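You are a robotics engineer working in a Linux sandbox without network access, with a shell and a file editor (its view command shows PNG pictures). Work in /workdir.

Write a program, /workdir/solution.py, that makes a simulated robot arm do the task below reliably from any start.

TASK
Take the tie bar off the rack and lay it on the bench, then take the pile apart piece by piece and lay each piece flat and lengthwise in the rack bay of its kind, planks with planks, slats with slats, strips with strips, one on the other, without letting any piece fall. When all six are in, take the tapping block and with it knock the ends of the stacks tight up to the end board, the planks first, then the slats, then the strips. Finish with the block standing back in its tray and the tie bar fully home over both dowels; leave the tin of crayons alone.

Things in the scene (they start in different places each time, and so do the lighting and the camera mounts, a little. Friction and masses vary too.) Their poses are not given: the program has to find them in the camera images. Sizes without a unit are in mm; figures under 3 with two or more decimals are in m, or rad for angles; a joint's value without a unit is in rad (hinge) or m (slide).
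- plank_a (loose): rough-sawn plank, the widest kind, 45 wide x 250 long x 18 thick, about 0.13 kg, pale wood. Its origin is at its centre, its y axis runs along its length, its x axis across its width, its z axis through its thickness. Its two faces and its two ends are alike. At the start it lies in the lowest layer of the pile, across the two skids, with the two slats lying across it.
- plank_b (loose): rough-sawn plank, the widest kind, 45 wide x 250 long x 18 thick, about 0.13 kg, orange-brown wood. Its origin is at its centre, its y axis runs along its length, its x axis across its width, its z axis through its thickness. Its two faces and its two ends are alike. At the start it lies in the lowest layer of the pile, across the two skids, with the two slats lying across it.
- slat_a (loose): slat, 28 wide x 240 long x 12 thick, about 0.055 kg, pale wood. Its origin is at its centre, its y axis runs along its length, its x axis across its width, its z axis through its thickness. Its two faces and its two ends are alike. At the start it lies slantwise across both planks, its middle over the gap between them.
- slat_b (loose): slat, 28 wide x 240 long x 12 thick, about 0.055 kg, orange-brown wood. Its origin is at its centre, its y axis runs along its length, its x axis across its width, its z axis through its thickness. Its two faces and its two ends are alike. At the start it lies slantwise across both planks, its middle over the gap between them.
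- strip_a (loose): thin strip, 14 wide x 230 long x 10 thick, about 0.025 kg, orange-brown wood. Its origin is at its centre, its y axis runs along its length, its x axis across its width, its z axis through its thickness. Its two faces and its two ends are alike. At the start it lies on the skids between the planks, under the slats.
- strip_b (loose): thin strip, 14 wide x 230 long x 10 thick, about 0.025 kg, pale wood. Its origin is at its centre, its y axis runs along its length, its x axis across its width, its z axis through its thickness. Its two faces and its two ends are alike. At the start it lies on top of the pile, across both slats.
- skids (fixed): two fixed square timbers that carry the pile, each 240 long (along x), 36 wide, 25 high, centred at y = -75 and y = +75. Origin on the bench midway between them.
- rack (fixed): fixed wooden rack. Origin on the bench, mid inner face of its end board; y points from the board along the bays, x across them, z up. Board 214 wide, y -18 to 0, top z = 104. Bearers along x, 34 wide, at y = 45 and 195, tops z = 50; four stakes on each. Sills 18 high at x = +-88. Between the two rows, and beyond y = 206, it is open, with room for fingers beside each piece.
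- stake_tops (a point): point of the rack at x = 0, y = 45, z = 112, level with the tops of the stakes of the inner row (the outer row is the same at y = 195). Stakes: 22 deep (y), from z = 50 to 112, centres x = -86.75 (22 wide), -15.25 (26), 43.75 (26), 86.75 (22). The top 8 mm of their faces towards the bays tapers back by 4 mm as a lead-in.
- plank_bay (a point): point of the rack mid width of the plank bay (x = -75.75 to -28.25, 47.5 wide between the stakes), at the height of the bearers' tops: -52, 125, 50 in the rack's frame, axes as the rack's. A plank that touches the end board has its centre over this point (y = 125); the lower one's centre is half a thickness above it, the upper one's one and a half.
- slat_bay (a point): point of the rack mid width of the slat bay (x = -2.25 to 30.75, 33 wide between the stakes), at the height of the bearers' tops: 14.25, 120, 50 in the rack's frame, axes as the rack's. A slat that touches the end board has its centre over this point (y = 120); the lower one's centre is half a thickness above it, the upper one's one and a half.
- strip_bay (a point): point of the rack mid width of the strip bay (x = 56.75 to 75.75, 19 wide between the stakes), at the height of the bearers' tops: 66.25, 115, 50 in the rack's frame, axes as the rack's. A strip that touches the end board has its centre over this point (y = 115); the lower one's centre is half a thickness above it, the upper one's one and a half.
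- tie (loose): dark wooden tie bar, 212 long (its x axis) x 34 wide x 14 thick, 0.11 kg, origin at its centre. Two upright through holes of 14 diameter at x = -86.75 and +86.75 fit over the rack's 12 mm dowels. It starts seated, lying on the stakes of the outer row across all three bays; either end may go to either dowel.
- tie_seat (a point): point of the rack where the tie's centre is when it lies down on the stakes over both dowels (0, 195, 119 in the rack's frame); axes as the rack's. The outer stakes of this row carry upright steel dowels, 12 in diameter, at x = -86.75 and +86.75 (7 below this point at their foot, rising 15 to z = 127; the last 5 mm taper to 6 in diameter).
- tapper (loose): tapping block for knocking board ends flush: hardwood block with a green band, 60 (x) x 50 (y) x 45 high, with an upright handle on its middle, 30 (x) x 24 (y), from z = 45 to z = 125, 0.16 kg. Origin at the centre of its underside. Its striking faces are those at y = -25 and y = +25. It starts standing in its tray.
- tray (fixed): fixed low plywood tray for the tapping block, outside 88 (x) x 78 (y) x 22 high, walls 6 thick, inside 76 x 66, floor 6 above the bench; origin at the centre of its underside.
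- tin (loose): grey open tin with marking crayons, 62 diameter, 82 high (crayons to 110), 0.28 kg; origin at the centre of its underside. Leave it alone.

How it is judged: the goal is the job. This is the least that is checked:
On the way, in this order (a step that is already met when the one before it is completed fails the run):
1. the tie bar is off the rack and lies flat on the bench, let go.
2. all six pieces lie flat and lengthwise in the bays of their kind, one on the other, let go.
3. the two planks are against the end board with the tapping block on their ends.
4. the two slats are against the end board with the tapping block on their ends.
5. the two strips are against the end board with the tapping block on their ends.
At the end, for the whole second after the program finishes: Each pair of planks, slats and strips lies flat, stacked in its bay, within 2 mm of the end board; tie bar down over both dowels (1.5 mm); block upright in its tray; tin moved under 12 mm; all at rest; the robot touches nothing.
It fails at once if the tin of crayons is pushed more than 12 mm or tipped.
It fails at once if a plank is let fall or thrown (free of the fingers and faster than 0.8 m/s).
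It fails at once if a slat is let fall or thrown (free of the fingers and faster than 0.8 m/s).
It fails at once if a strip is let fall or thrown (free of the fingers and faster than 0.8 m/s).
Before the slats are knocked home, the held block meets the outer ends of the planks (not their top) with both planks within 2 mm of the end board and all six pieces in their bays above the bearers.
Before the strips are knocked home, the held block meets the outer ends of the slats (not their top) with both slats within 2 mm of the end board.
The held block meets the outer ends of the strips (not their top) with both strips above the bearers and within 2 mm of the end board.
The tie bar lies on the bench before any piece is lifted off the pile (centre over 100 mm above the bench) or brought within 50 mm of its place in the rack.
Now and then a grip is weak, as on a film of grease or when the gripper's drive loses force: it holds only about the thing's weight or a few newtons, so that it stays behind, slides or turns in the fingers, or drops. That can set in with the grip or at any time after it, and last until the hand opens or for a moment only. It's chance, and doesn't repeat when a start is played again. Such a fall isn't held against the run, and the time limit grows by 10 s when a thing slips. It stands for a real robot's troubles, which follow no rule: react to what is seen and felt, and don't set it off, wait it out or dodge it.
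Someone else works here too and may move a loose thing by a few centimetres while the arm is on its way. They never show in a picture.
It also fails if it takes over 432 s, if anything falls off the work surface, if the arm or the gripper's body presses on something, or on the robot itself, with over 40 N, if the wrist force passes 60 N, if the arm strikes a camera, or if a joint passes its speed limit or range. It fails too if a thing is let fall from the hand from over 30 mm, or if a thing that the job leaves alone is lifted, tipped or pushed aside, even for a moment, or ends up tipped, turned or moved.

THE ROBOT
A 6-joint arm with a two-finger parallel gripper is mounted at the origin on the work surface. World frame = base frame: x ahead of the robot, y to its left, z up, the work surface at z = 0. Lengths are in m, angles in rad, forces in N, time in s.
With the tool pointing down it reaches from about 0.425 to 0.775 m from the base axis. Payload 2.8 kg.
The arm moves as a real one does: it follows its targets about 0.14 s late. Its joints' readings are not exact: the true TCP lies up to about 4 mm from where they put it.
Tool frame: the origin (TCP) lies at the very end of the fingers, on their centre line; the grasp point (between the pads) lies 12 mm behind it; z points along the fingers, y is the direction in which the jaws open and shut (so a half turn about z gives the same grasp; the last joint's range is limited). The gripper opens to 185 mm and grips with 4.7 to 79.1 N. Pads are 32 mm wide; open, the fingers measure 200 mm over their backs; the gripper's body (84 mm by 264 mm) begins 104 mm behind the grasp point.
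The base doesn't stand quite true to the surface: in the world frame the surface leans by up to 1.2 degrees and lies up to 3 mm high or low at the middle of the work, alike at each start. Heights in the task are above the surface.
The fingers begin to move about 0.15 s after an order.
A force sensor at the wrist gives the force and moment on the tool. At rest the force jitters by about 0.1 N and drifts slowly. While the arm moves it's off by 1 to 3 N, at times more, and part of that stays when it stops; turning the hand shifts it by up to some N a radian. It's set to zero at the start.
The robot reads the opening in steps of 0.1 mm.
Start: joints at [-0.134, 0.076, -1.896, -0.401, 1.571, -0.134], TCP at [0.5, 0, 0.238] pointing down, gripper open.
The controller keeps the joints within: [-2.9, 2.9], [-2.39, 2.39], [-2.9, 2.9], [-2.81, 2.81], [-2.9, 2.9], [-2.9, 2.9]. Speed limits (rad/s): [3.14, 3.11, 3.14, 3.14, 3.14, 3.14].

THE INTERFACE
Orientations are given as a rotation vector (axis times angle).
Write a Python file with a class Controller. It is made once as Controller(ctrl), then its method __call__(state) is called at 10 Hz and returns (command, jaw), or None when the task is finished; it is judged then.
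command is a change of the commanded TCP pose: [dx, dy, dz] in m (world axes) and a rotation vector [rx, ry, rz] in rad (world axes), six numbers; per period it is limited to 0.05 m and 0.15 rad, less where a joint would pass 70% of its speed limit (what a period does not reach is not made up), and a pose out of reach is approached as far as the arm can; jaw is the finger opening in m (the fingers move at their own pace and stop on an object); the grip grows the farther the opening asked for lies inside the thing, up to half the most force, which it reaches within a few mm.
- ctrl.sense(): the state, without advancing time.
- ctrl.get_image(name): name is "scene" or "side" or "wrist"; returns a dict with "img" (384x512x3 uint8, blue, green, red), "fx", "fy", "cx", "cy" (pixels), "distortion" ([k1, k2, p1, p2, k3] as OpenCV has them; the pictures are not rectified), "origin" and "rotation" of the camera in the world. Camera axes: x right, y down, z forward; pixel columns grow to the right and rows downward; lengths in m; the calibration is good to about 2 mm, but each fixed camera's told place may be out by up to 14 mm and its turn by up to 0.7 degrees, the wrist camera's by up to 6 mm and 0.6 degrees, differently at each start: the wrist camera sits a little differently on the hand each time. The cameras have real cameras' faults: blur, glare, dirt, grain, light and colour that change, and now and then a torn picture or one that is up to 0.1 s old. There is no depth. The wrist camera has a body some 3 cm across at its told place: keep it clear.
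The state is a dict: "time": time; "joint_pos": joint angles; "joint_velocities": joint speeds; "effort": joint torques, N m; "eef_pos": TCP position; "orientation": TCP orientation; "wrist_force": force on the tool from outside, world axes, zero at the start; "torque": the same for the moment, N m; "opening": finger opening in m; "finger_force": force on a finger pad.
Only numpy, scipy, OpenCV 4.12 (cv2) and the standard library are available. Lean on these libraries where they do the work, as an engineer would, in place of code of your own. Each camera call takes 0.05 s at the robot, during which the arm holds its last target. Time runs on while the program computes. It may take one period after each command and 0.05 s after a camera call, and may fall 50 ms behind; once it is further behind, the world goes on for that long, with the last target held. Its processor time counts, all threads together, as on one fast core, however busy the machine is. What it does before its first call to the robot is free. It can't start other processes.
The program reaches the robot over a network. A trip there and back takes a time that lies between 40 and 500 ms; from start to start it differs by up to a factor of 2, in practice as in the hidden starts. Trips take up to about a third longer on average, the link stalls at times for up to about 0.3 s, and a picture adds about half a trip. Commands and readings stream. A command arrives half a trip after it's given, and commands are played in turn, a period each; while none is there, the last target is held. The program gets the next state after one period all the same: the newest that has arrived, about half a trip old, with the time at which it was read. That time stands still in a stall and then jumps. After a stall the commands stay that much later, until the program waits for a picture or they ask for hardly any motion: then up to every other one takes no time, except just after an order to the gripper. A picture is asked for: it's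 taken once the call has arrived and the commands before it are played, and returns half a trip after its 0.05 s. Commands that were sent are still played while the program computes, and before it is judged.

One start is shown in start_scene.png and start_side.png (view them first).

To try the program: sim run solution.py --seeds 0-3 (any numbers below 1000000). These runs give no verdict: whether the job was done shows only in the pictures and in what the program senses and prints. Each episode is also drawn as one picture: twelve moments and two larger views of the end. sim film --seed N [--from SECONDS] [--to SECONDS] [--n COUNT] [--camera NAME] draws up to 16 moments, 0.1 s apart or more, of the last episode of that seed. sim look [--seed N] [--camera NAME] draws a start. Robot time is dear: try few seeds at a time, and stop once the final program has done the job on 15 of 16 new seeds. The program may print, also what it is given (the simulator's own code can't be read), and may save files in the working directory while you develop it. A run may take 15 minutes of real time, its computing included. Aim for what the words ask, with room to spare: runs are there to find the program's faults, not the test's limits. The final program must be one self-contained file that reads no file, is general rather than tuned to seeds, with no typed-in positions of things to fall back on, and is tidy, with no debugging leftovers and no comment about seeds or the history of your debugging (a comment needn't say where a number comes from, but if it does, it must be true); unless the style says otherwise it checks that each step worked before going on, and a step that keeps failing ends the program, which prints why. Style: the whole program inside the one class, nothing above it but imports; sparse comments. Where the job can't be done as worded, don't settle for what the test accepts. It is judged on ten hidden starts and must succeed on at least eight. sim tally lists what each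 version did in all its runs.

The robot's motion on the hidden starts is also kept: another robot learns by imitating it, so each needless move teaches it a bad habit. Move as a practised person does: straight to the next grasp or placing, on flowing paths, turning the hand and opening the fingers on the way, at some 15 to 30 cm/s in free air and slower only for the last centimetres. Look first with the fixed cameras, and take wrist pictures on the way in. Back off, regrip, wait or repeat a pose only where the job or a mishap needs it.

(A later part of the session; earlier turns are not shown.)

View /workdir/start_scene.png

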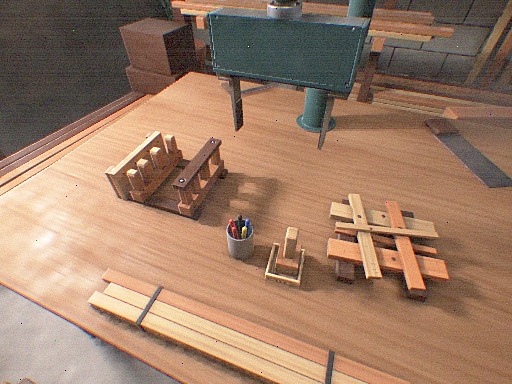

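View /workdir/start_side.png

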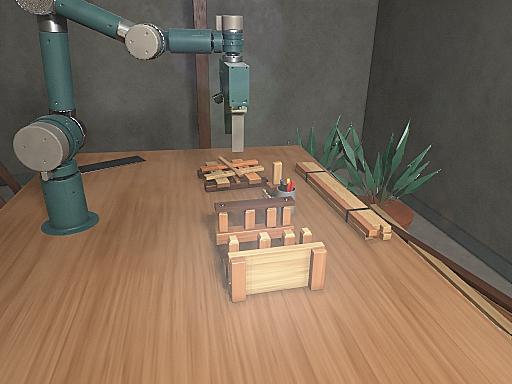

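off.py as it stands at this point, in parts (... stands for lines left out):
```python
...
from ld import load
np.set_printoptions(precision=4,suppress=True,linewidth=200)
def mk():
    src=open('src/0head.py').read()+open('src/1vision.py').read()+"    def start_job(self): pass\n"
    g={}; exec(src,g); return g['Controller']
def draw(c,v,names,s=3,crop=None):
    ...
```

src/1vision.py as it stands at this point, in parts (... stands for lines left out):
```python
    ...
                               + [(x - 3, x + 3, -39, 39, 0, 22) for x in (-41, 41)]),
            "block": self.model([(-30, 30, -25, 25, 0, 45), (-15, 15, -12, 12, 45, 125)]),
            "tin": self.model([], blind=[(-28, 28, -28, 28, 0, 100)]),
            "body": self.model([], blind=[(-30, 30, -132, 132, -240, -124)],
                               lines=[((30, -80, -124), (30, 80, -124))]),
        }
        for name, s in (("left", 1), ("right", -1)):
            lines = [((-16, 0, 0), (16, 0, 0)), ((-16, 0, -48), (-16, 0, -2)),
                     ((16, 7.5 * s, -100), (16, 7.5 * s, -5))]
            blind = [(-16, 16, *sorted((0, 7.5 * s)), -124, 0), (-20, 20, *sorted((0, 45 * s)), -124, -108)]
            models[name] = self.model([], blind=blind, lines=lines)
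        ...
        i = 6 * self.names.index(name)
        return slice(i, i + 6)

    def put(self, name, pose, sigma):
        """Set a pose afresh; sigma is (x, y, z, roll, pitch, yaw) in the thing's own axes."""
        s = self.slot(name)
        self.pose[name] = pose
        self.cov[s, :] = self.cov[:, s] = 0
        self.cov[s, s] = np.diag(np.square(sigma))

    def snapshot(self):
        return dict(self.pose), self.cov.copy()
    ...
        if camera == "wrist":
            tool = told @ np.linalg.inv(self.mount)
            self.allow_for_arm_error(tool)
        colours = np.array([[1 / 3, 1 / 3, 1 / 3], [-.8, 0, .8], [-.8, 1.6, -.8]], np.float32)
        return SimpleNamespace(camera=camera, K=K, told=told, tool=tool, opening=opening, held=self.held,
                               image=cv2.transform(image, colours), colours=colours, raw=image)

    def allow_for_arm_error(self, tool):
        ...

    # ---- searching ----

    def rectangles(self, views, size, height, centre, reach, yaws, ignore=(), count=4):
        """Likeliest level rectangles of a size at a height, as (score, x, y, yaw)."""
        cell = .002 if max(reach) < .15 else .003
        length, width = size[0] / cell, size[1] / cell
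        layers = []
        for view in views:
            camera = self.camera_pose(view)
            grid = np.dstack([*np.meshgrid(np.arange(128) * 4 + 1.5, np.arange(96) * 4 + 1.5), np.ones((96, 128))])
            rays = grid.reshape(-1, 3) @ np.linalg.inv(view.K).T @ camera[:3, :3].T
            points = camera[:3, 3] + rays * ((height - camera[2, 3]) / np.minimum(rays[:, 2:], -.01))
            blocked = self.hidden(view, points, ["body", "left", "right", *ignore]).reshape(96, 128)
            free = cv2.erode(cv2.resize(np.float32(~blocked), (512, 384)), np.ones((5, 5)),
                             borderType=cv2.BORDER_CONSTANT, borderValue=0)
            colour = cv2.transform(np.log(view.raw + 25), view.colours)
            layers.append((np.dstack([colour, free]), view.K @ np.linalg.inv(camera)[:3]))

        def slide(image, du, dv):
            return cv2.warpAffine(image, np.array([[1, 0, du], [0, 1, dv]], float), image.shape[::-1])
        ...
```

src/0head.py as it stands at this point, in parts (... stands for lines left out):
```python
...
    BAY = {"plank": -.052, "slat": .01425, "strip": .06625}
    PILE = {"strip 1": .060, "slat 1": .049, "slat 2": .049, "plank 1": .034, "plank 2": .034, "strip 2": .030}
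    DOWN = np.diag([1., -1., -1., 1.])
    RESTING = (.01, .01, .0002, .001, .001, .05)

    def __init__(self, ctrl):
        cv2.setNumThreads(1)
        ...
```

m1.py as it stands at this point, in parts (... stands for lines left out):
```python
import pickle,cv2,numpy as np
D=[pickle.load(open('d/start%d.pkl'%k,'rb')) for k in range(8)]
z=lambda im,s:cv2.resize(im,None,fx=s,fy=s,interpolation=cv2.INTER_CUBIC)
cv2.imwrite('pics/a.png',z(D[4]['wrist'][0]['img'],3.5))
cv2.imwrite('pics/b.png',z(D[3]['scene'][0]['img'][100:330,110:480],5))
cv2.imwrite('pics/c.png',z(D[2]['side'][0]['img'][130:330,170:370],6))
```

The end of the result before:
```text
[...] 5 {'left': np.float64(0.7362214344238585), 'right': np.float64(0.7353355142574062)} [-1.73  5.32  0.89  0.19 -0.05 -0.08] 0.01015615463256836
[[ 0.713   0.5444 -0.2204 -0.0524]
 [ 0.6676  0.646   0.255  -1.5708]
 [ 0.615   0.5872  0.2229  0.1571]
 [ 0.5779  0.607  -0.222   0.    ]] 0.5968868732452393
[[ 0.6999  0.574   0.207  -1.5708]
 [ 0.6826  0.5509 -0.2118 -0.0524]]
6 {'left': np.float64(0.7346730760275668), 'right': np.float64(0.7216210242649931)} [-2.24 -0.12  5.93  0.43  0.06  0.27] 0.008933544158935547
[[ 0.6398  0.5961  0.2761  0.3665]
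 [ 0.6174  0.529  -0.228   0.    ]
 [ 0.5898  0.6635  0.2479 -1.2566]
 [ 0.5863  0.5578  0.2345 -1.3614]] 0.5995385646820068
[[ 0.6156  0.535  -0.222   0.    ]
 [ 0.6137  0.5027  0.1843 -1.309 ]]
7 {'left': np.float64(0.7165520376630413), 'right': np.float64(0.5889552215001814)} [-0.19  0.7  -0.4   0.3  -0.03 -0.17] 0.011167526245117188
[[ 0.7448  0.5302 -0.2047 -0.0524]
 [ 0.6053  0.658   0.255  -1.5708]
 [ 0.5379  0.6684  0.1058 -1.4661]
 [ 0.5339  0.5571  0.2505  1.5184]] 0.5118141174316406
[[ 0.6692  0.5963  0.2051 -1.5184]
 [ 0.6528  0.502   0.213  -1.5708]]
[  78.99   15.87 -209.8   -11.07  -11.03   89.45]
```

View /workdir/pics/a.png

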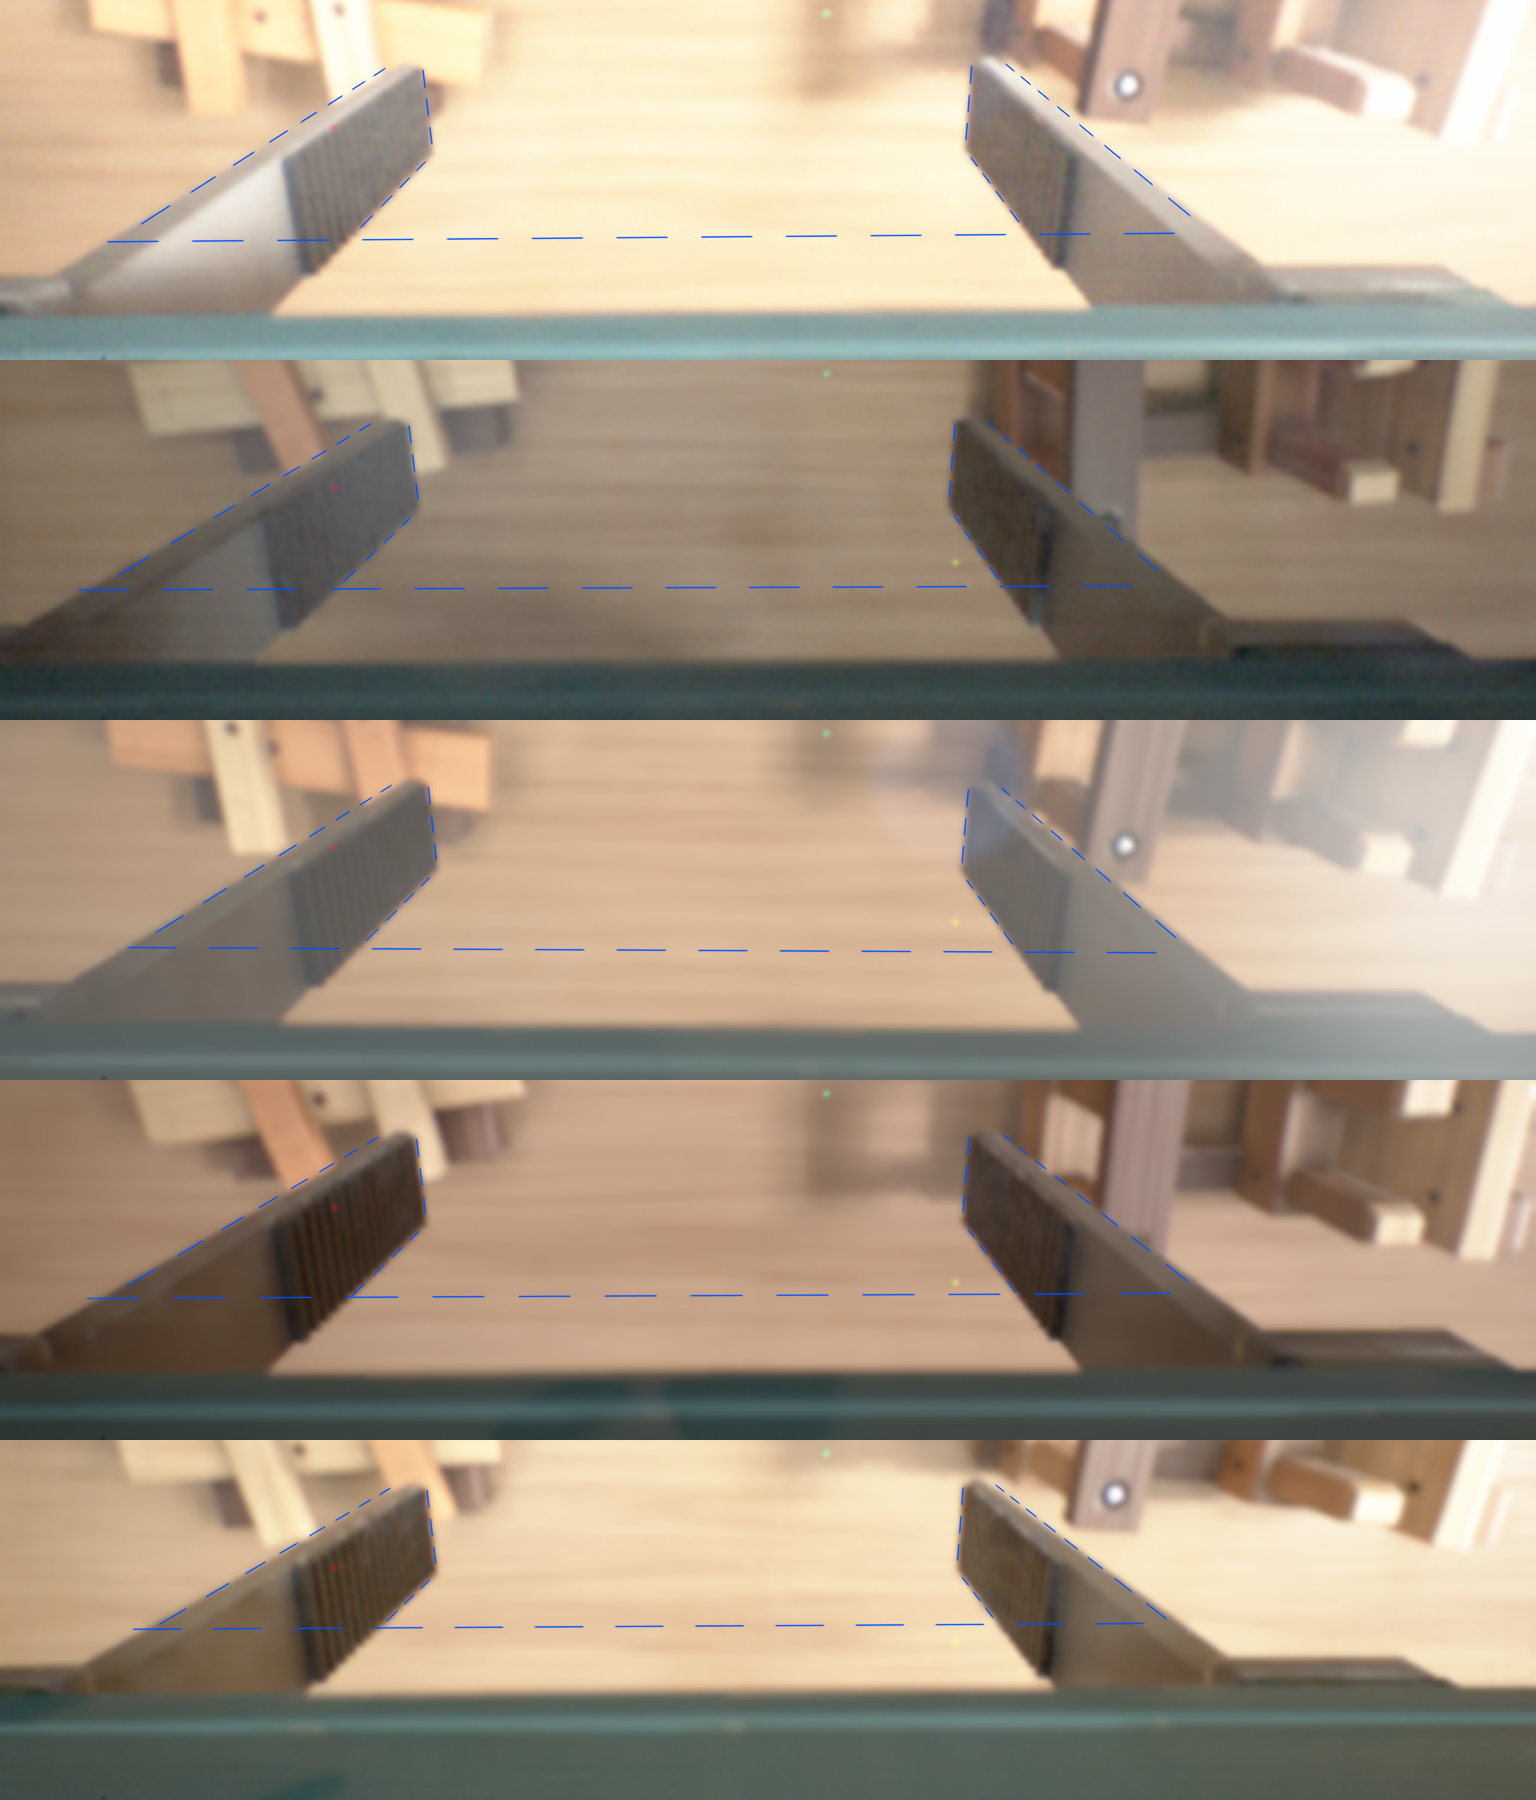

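```bash
cd /workdir; python3 - <<'E'
s=open('src/1vision.py').read()
s=s.replace('''    def put(self, name, pose, sigma):
        """Set a pose afresh; sigma is (x, y, z, roll, pitch, yaw) in the thing's own axes."""
        s = self.slot(name)
        self.pose[name] = pose
        self.cov[s, :] = self.cov[:, s] = 0
        self.cov[s, s] = np.diag(np.square(sigma))
''','''    def put(self, name, pose, sigma, on=None):
        """Set a pose afresh, on another thing if given; sigma is (x, y, z, roll, pitch, yaw) in its own axes."""
        s = self.slot(name)
        link = np.zeros((6, len(self.cov)))
        if on:
            R = pose[:3, :3].T
            link[:, self.slot(on)] = np.block([[R, R @ np.cross(pose[:3, 3], np.eye(3))], [0 * R, R]])
            pose = self.pose[on] @ pose
        self.pose[name] = pose
        self.cov[s, :] = link @ self.cov
        self.cov[:, s] = self.cov @ link.T
        self.cov[s, s] += np.diag(np.square(sigma))
''')
s=s.replace("((16, 7.5 * s, -100), (16, 7.5 * s, -5))","((16, 8.5 * s, -100), (16, 6.3 * s, -5))")
s=s.replace("blind=[(-30, 30, -132, 132, -240, -124)]","blind=[(-30, 30, -132, 132, -240, -137)]").replace("((30, -80, -124), (30, 80, -124))","((30, -80, -137), (30, 80, -137))")
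s=s.replace("cell = .002 if max(reach) < .15 else .003","cell = .002 if max(reach) < .08 else .003 if max(reach) < .3 else .004")
s=s.replace('''        layers = []
        for view in views:
            camera = self.camera_pose(view)
            grid = np.dstack([*np.meshgrid(np.arange(128) * 4 + 1.5, np.arange(96) * 4 + 1.5), np.ones((96, 128))])
            rays = grid.reshape(-1, 3) @ np.linalg.inv(view.K).T @ camera[:3, :3].T
            points = camera[:3, 3] + rays * ((height - camera[2, 3]) / np.minimum(rays[:, 2:], -.01))
            blocked = self.hidden(view, points, ["body", "left", "right", *ignore]).reshape(96, 128)
            free = cv2.erode(cv2.resize(np.float32(~blocked), (512, 384)), np.ones((5, 5)),
                             borderType=cv2.BORDER_CONSTANT, borderValue=0)
            colour = cv2.transform(np.log(view.raw + 25), view.colours)
            layers.append((np.dstack([colour, free]), view.K @ np.linalg.inv(camera)[:3]))
''','''        layers = [self.layer(view, height, ignore) for view in views]
''')
s=s.replace('''    def rectangles(''','''    def layer(self, view, height, ignore):
        """Log colours with a mask of where a level plane is in sight, and the camera's projection."""
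        camera = self.camera_pose(view)
        grid = np.dstack([*np.meshgrid(np.arange(128) * 4 + 1.5, np.arange(96) * 4 + 1.5), np.ones((96, 128))])
        rays = grid.reshape(-1, 3) @ np.linalg.inv(view.K).T @ camera[:3, :3].T
        points = camera[:3, 3] + rays * ((height - camera[2, 3]) / np.minimum(rays[:, 2:], -.01))
        blocked = self.hidden(view, points, ["body", "left", "right", *ignore]).reshape(96, 128)
        free = cv2.erode(cv2.resize(np.float32(~blocked), (512, 384)), np.ones((5, 5)),
                         borderType=cv2.BORDER_CONSTANT, borderValue=0)
        colour = cv2.transform(np.log(view.raw + 25), self.COLOURS)
        return np.dstack([colour, free]), view.K @ np.linalg.inv(camera)[:3]

    def plan_view(self, view, height, ignore=()):
        """The work area from above in 4 mm cells, and the cells' places."""
        layer, projection = self.layer(view, height, ignore)
        corner = np.subtract(self.AREA, self.AREA_REACH)
        shape = np.rint(np.divide(self.AREA_REACH, .002)).astype(int)
        plane = self.frame((*corner, height))[:, [0, 1, 3]] * (.004, .004, 1)
        top = cv2.warpPerspective(layer, projection @ plane, tuple(shape),
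                                  flags=cv2.INTER_LINEAR | cv2.WARP_INVERSE_MAP)
        return top, corner + .004 * np.dstack(np.meshgrid(*map(np.arange, shape)))

    def rectangles(''')
s=s.replace("""        colours = np.array([[1 / 3, 1 / 3, 1 / 3], [-.8, 0, .8], [-.8, 1.6, -.8]], np.float32)
""","").replace("cv2.transform(image, colours), colours=colours,","cv2.transform(image, self.COLOURS),")
s+='''    def choose(self, views, names, options, reach=2):
        """Try each way of placing things, keep the one that the pictures bear out best, and return its score."""
        before = self.snapshot()
        best = 0., before
        for option in options:
            for placing in option:
                self.put(*placing)
            score = np.mean(list(self.fit(views, names, reach).values()))
            if score > best[0]:
                best = score, self.snapshot()
            self.restore(before)
        self.restore(best[1])
        return best[0]

    def find_rack(self, scene):
        options = []
        for _, x, y, yaw in self.rectangles([scene], self.SIZE["tie"], .126, self.AREA, self.AREA_REACH,
                                            self.ANY_YAW, count=3):
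            for turn in (0, np.pi):
                rack = self.frame((x, y, 0), yaw + turn) @ self.frame((0, -.195, 0))
                options.append([("rack", rack, self.RESTING), ("tie", self.frame(self.SEAT), self.SEATED, "rack")])
        return self.choose([scene], ["rack", "tie"], options, 3)

    def find_tin(self, views):
        """The tin is the one bluish thing among all the wood."""
        total = 0
        for view in views:
            top, places = self.plan_view(view, .075)
            blue = cv2.blur(top[..., 1], (45, 45)) - top[..., 1]
            total = total + cv2.GaussianBlur(blue * top[..., 3], (0, 0), 5)
        self.put("tin", self.frame((*places.reshape(-1, 2)[total.argmax()], 0)), self.RESTING)

    def find_pile(self, views):
        """The pile is where, away from the rack, the most edges crowd together."""
        total = 0
        for view in views:
            top, places = self.plan_view(view, .045, ["tin"])
            step = np.linalg.norm(np.gradient(top[..., :3], axis=(0, 1)), axis=(0, 3))
            total = total + cv2.GaussianBlur(top[..., 3] * step ** 2 / (step ** 2 + .01), (0, 0), 18)
        rack = self.apply(self.pose["rack"], (0, .1, 0))[:2]
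        total[np.linalg.norm(places - rack, axis=2) < .3] = 0
        centre, scores = places.reshape(-1, 2)[total.argmax()], {}
        for name, height in list(self.PILE.items())[:5]:
            size = self.SIZE[self.kind(name)]
            if name.endswith("1"):
                found = self.rectangles(views, size, height + size[2] / 2, centre, (.1, .1), self.ANY_YAW,
                                        list(scores), count=5)
            else:
                twin = self.pose[name.replace("2", "1")]
                found = [f for f in found if abs(np.subtract(f[1:3], twin[:2, 3]) @ twin[:2, 1]) > size[1]
                         and abs(self.wrap(f[3] - self.yaw(twin), np.pi)) < .6]
            scores[name] = self.choose(views, [name], [[(name, self.frame((x, y, height), yaw), self.RESTING)]
                                                       for _, x, y, yaw in found[:2]], 0)
        if min(scores.values()) > 0:
            middle = self.pose["plank 1"].copy()
            middle[:2, 3] = (middle[:2, 3] + self.pose["plank 2"][:2, 3]) / 2
            self.put("strip 2", self.frame((*middle[:2, 3], self.PILE["strip 2"]), self.yaw(middle)), self.RESTING)
            self.put("skids", self.frame((*middle[:2, 3], 0), self.yaw(middle) + np.pi / 2), self.RESTING)
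        return scores

    def find_tray(self, views):
        found = self.rectangles(views, (.030, .024), .125, self.AREA, self.AREA_REACH, self.ANY_YAW[::5],
                                ["rack", "tie"], count=8)
        return found

'''
open('src/1vision.py','w').write(s)
s=open('src/0head.py').read()
s=s.replace('''    RESTING = (.01, .01, .0002, .001, .001, .05)
''','''    SEAT = (0, .195, .119)
    AREA, AREA_REACH = (.58, 0.), (.2, .5)
    ANY_YAW = np.radians(np.arange(-90, 90, 3))
    COLOURS = np.array([[1 / 3, 1 / 3, 1 / 3], [-.8, 0, .8], [-.8, 1.6, -.8]], np.float32)
    RESTING = (.02, .02, .0002, .001, .001, .06)
    SEATED = (.0006, .0006, .0002, .001, .001, .005)
''')
open('src/0head.py','w').write(s)
E
cat > t2.py <<'E'
from off import *
C=mk(); ims=[]; im2=[]
for k in range(8):
    d=pickle.load(open('d/start%d.pkl'%k,'rb')); c=C(None); st=d['st']
    tool=c.frame(st['eef_pos'],rotvec=st['orientation']); w=d['wrist'][0]
    c.mount=np.linalg.inv(tool)@c.frame(w['origin'],rotvec=w['rotation'])
    v=c.make_view('wrist',w,tool,st['opening']); s=c.make_view('scene',d['scene'][0],tool,st['opening'])
    t=time.time(); sc=c.fit([v],['left','right'],8)
    print(k,'rack',c.find_rack(s),time.time()-t)
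    print(c.fit([v],['rack','tie'],12),show(c.pose['rack']))
    c.find_tin([v,s]); print('tin',show(c.pose['tin']))
    print({a:round(float(b),2) for a,b in c.find_pile([v,s]).items()},time.time()-t)
    print(np.array(c.find_tray([v,s]))[:4],time.time()-t)
    print(np.array(c.rectangles([v,s],(.088,.078),.022,c.AREA,c.AREA_REACH,c.ANY_YAW[::2],['rack','tie','tin',*c.PILE])))
    print('base',show(c.pose['base']),'scene',show(c.pose['scene']),'wrist',show(c.pose['wrist']))
    N=[n for n in c.bodies()]
    ims.append(draw(c,v,N,2,(0,0,512,280))); im2.append(draw(c,s,N,2,(90,90,490,330)))
cv2.imwrite('pics/a.png',np.vstack([np.hstack(ims[i:i+2]) for i in range(0,8,2)]))
cv2.imwrite('pics/b.png',np.vstack([np.hstack(im2[i:i+2]) for i in range(0,8,2)]))
E
python3 t2.py
```

View /workdir/pics/a.png

View /workdir/pics/b.png

```text
0 rack 0.8299629864220561 0.696786642074585
{'rack': np.float64(0.5745654857357789), 'tie': np.float64(0.7862553527662884)} [ 530.9  -418.69    0.     -0.      0.     -5.52]
tin [660. -24.   0.   0.   0.   0.]
{'strip 1': 0.56, 'slat 1': 0.65, 'slat 2': 0.57, 'plank 1': 0.72, 'plank 2': 0.64} 1.8518447875976562
[[ 1.0748  0.564   0.22   -1.5708]
 [ 1.0567  0.6234 -0.3636 -0.2618]
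 [ 1.0492  0.664   0.084   0.    ]
 [ 1.0265  0.628  -0.364   0.    ]] 2.121595621109009
[[ 0.9114  0.672   0.088  -1.5708]
 [ 0.8897  0.672   0.084   0.    ]
 [ 0.8084  0.6762  0.0859 -1.3614]
 [ 0.7878  0.6676  0.0881  0.2094]]
base [-0.08 -0.01 -4.06  0.53 -0.2  -0.  ] scene [ 8.    3.78  5.92 -0.47 -0.48  0.01] wrist [-0.74 -3.1   3.46  0.14 -0.12  0.58]
1 rack 0.6724257399232114 0.6938879489898682
{'rack': np.float64(0.5562287679888352), 'tie': np.float64(0.6615640116597845)} [ 529.26 -402.08   -0.     -0.01   -0.      5.68]
tin [656. -44.   0.   0.   0.   0.]
{'strip 1': 0.72, 'slat 1': 0.69, 'slat 2': 0.66, 'plank 1': 0.77, 'plank 2': 0.75} 1.8825559616088867
[[ 1.0809  0.612  -0.332   0.    ]
 [ 1.0563  0.6118 -0.3352  0.2618]
 [ 1.0219  0.515  -0.3446  0.2618]
 [ 1.0064  0.516  -0.344   0.    ]] 2.128944158554077
[[ 0.8801  0.6795  0.0869 -1.4661]
 [ 0.8762  0.6719  0.0821  0.1047]
 [ 0.8061  0.6828  0.0978 -0.1047]
 [ 0.7678  0.5929 -0.2762  0.1047]]
base [0.03 0.04 0.5  0.95 0.3  0.  ] scene [  6.74 -11.1   -1.36  -0.11  -0.25   0.13] wrist [ 3.87 -2.16  2.32  0.15  0.    0.3 ]
2 rack 0.7391711090632866 0.7079007625579834
{'rack': np.float64(0.47805819466961275), 'tie': np.float64(0.7231905439680537)} [ 518.92 -418.4     0.     -0.01   -0.     -4.5 ]
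tin [656. -36.   0.   0.   0.   0.]
{'strip 1': 0.67, 'slat 1': 0.67, 'slat 2': 0.64, 'plank 1': 0.79, 'plank 2': 0.64} 1.876143217086792
[[ 1.0745  0.6737  0.0831  0.2618]
 [ 1.0388  0.616   0.22    0.    ]
 [ 1.0264  0.4984 -0.181  -0.2618]
 [ 1.0149  0.6107 -0.3644 -0.2618]] 2.147224187850952
[[ 0.9394  0.6684  0.0842  0.2094]
 [ 0.8897  0.679   0.0909  0.1047]
 [ 0.8283  0.6762  0.0859 -1.3614]
 [ 0.7647  0.8156  0.3752  0.3142]]
base [ 0.01  0.03 -0.71  0.93  0.19  0.  ] scene [-1.15 -3.69 -6.61 -0.25 -0.71  0.32] wrist [ 0.12 -3.36  0.15  0.2  -0.39 -0.07]
3 rack 0.7337936515346477 0.6993260383605957
{'rack': np.float64(0.6779724648089097), 'tie': np.float64(0.763573682228327)} [ 510.91 -420.7     0.     -0.01    0.      1.03]
tin [656. -32.   0.   0.   0.   0.]
{'strip 1': 0.71, 'slat 1': 0.66, 'slat 2': 0.59, 'plank 1': 0.77, 'plank 2': 0.76} 1.9143190383911133
[[ 1.1352  0.6    -0.356   0.    ]
 [ 1.1201  0.6002 -0.3574 -0.2618]
 [ 1.1141  0.6016 -0.3586  0.2618]
 [ 1.0842  0.6786  0.0803  0.2618]] 2.2566161155700684
[[ 0.7922  0.6723  0.0851  0.2094]
 [ 0.7799  0.6433  0.1635 -1.4661]
 [ 0.7755  0.6688  0.4513 -0.8378]
 [ 0.7634  0.8105  0.3651  0.3142]]
base [ 0.01  0.09 -3.71  1.   -0.13 -0.  ] scene [-4.5  -4.71 -1.81 -0.07  0.18 -0.08] wrist [-0.64  0.59  4.69  0.3   0.14  0.32]
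4 rack 0.736214088805448 0.5452501773834229
{'rack': np.float64(0.7131212499016275), 'tie': np.float64(0.7805542647872086)} [ 546.33 -413.25    0.     -0.01    0.     -4.39]
tin [652. -32.   0.   0.   0.   0.]
{'strip 1': 0.71, 'slat 1': 0.58, 'slat 2': 0.57, 'plank 1': 0.77, 'plank 2': 0.73} 1.5640509128570557
[[ 1.1169  0.604  -0.356   0.    ]
 [ 1.0288  0.672   0.08   -1.5708]
 [ 1.026   0.536  -0.352   0.    ]
 [ 1.0106  0.6054 -0.3576  0.2618]] 1.8100190162658691
[[ 0.8985  0.6803  0.0789  0.1047]
 [ 0.8638  0.6799  0.0829 -1.4661]
 [ 0.7944  0.6843  0.0029 -1.4661]
 [ 0.7785  0.6805  0.4537 -0.9425]]
base [-0.09 -0.03 -2.76  0.96 -0.07 -0.  ] scene [-0.58  6.28  4.8  -0.42 -0.26 -0.06] wrist [-0.19  2.57 -1.72  0.17 -0.02  0.4 ]
5 rack 0.7867934006411639 0.4946403503417969
{'rack': np.float64(0.6197749184893824), 'tie': np.float64(0.7746414274024898)} [ 540.51 -406.15    0.     -0.01    0.     -2.26]
tin [660.  64.   0.   0.   0.   0.]
{'strip 1': 0.7, 'slat 1': 0.66, 'slat 2': 0.6, 'plank 1': 0.77, 'plank 2': 0.68} 1.286315679550171
[[ 1.1672  0.668  -0.04    0.    ]
 [ 1.154   0.6    -0.348   0.    ]
 [ 1.1137  0.5131 -0.1726 -0.2618]
 [ 1.0913  0.6686 -0.0403 -0.2618]] 1.5063228607177734
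[[ 0.9639  0.6725 -0.0379 -0.1047]
 [ 0.8587  0.672  -0.028  -1.5708]
 [ 0.7816  0.6738 -0.0373 -1.3614]
 [ 0.7803  0.6725 -0.0385  0.1047]]
base [-0.02 -0.01 -1.76  1.02 -0.03  0.  ] scene [ 4.72 -0.43  4.62 -0.33  0.09  0.1 ] wrist [-1.35  4.98  0.96  0.1  -0.13 -0.05]
6 rack 0.7963671889151293 0.5255148410797119
{'rack': np.float64(0.5981291170148567), 'tie': np.float64(0.7326814334970225)} [ 529.99 -417.76    0.     -0.01    0.     -1.16]
tin [656. -36.   0.   0.   0.   0.]
{'strip 1': 0.62, 'slat 1': 0.59, 'slat 2': 0.59, 'plank 1': 0.73, 'plank 2': 0.69} 1.3991189002990723
[[ 1.0669  0.676   0.072   0.    ]
 [ 1.0303  0.6783  0.0731 -0.2618]
 [ 1.0287  0.592  -0.356   0.    ]
 [ 0.9896  0.6205 -0.3587 -0.2618]] 1.6234173774719238
[[0.8244 0.672  0.08   0.    ]
 [0.7697 0.6847 0.0775 1.4661]
 [0.7437 0.8035 0.4273 0.733 ]
 [0.7404 0.7974 0.4354 0.9425]]
base [ 0.05 -0.   -2.48  0.96  0.02  0.  ] scene [ 4.08 -1.66  6.19 -0.16 -0.06  0.39] wrist [-1.89 -0.19  6.02  0.38 -0.01  0.37]
7 rack 0.7589660753999571 0.5145220756530762
{'rack': np.float64(0.603271665317466), 'tie': np.float64(0.8075737931450954)} [ 534.92 -402.11    0.01   -0.      0.01   -2.52]
tin [644. -32.   0.   0.   0.   0.]
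{'strip 1': 0.69, 'slat 1': 0.63, 'slat 2': 0.56, 'plank 1': 0.78, 'plank 2': 0.7} 1.3865783214569092
[[ 1.0352  0.6292  0.1871 -1.309 ]
 [ 1.0243  0.504  -0.168   0.    ]
 [ 1.0161  0.592  -0.344   0.    ]
 [ 1.0041  0.628   0.188  -1.5708]] 1.6086242198944092
[[ 0.9034  0.6696  0.0871 -0.1047]
 [ 0.7882  0.6828  0.0978  1.4661]
 [ 0.7661  0.8131  0.3828  0.3142]
 [ 0.7529  0.4447  0.5419  1.1519]]
base [-0.04  0.08 -7.17  0.91 -0.14  0.  ] scene [ 1.58 -2.16 -4.11 -0.4  -0.82 -0.48] wrist [ 1.26  0.8  -0.14  0.28 -0.32  0.09]
```

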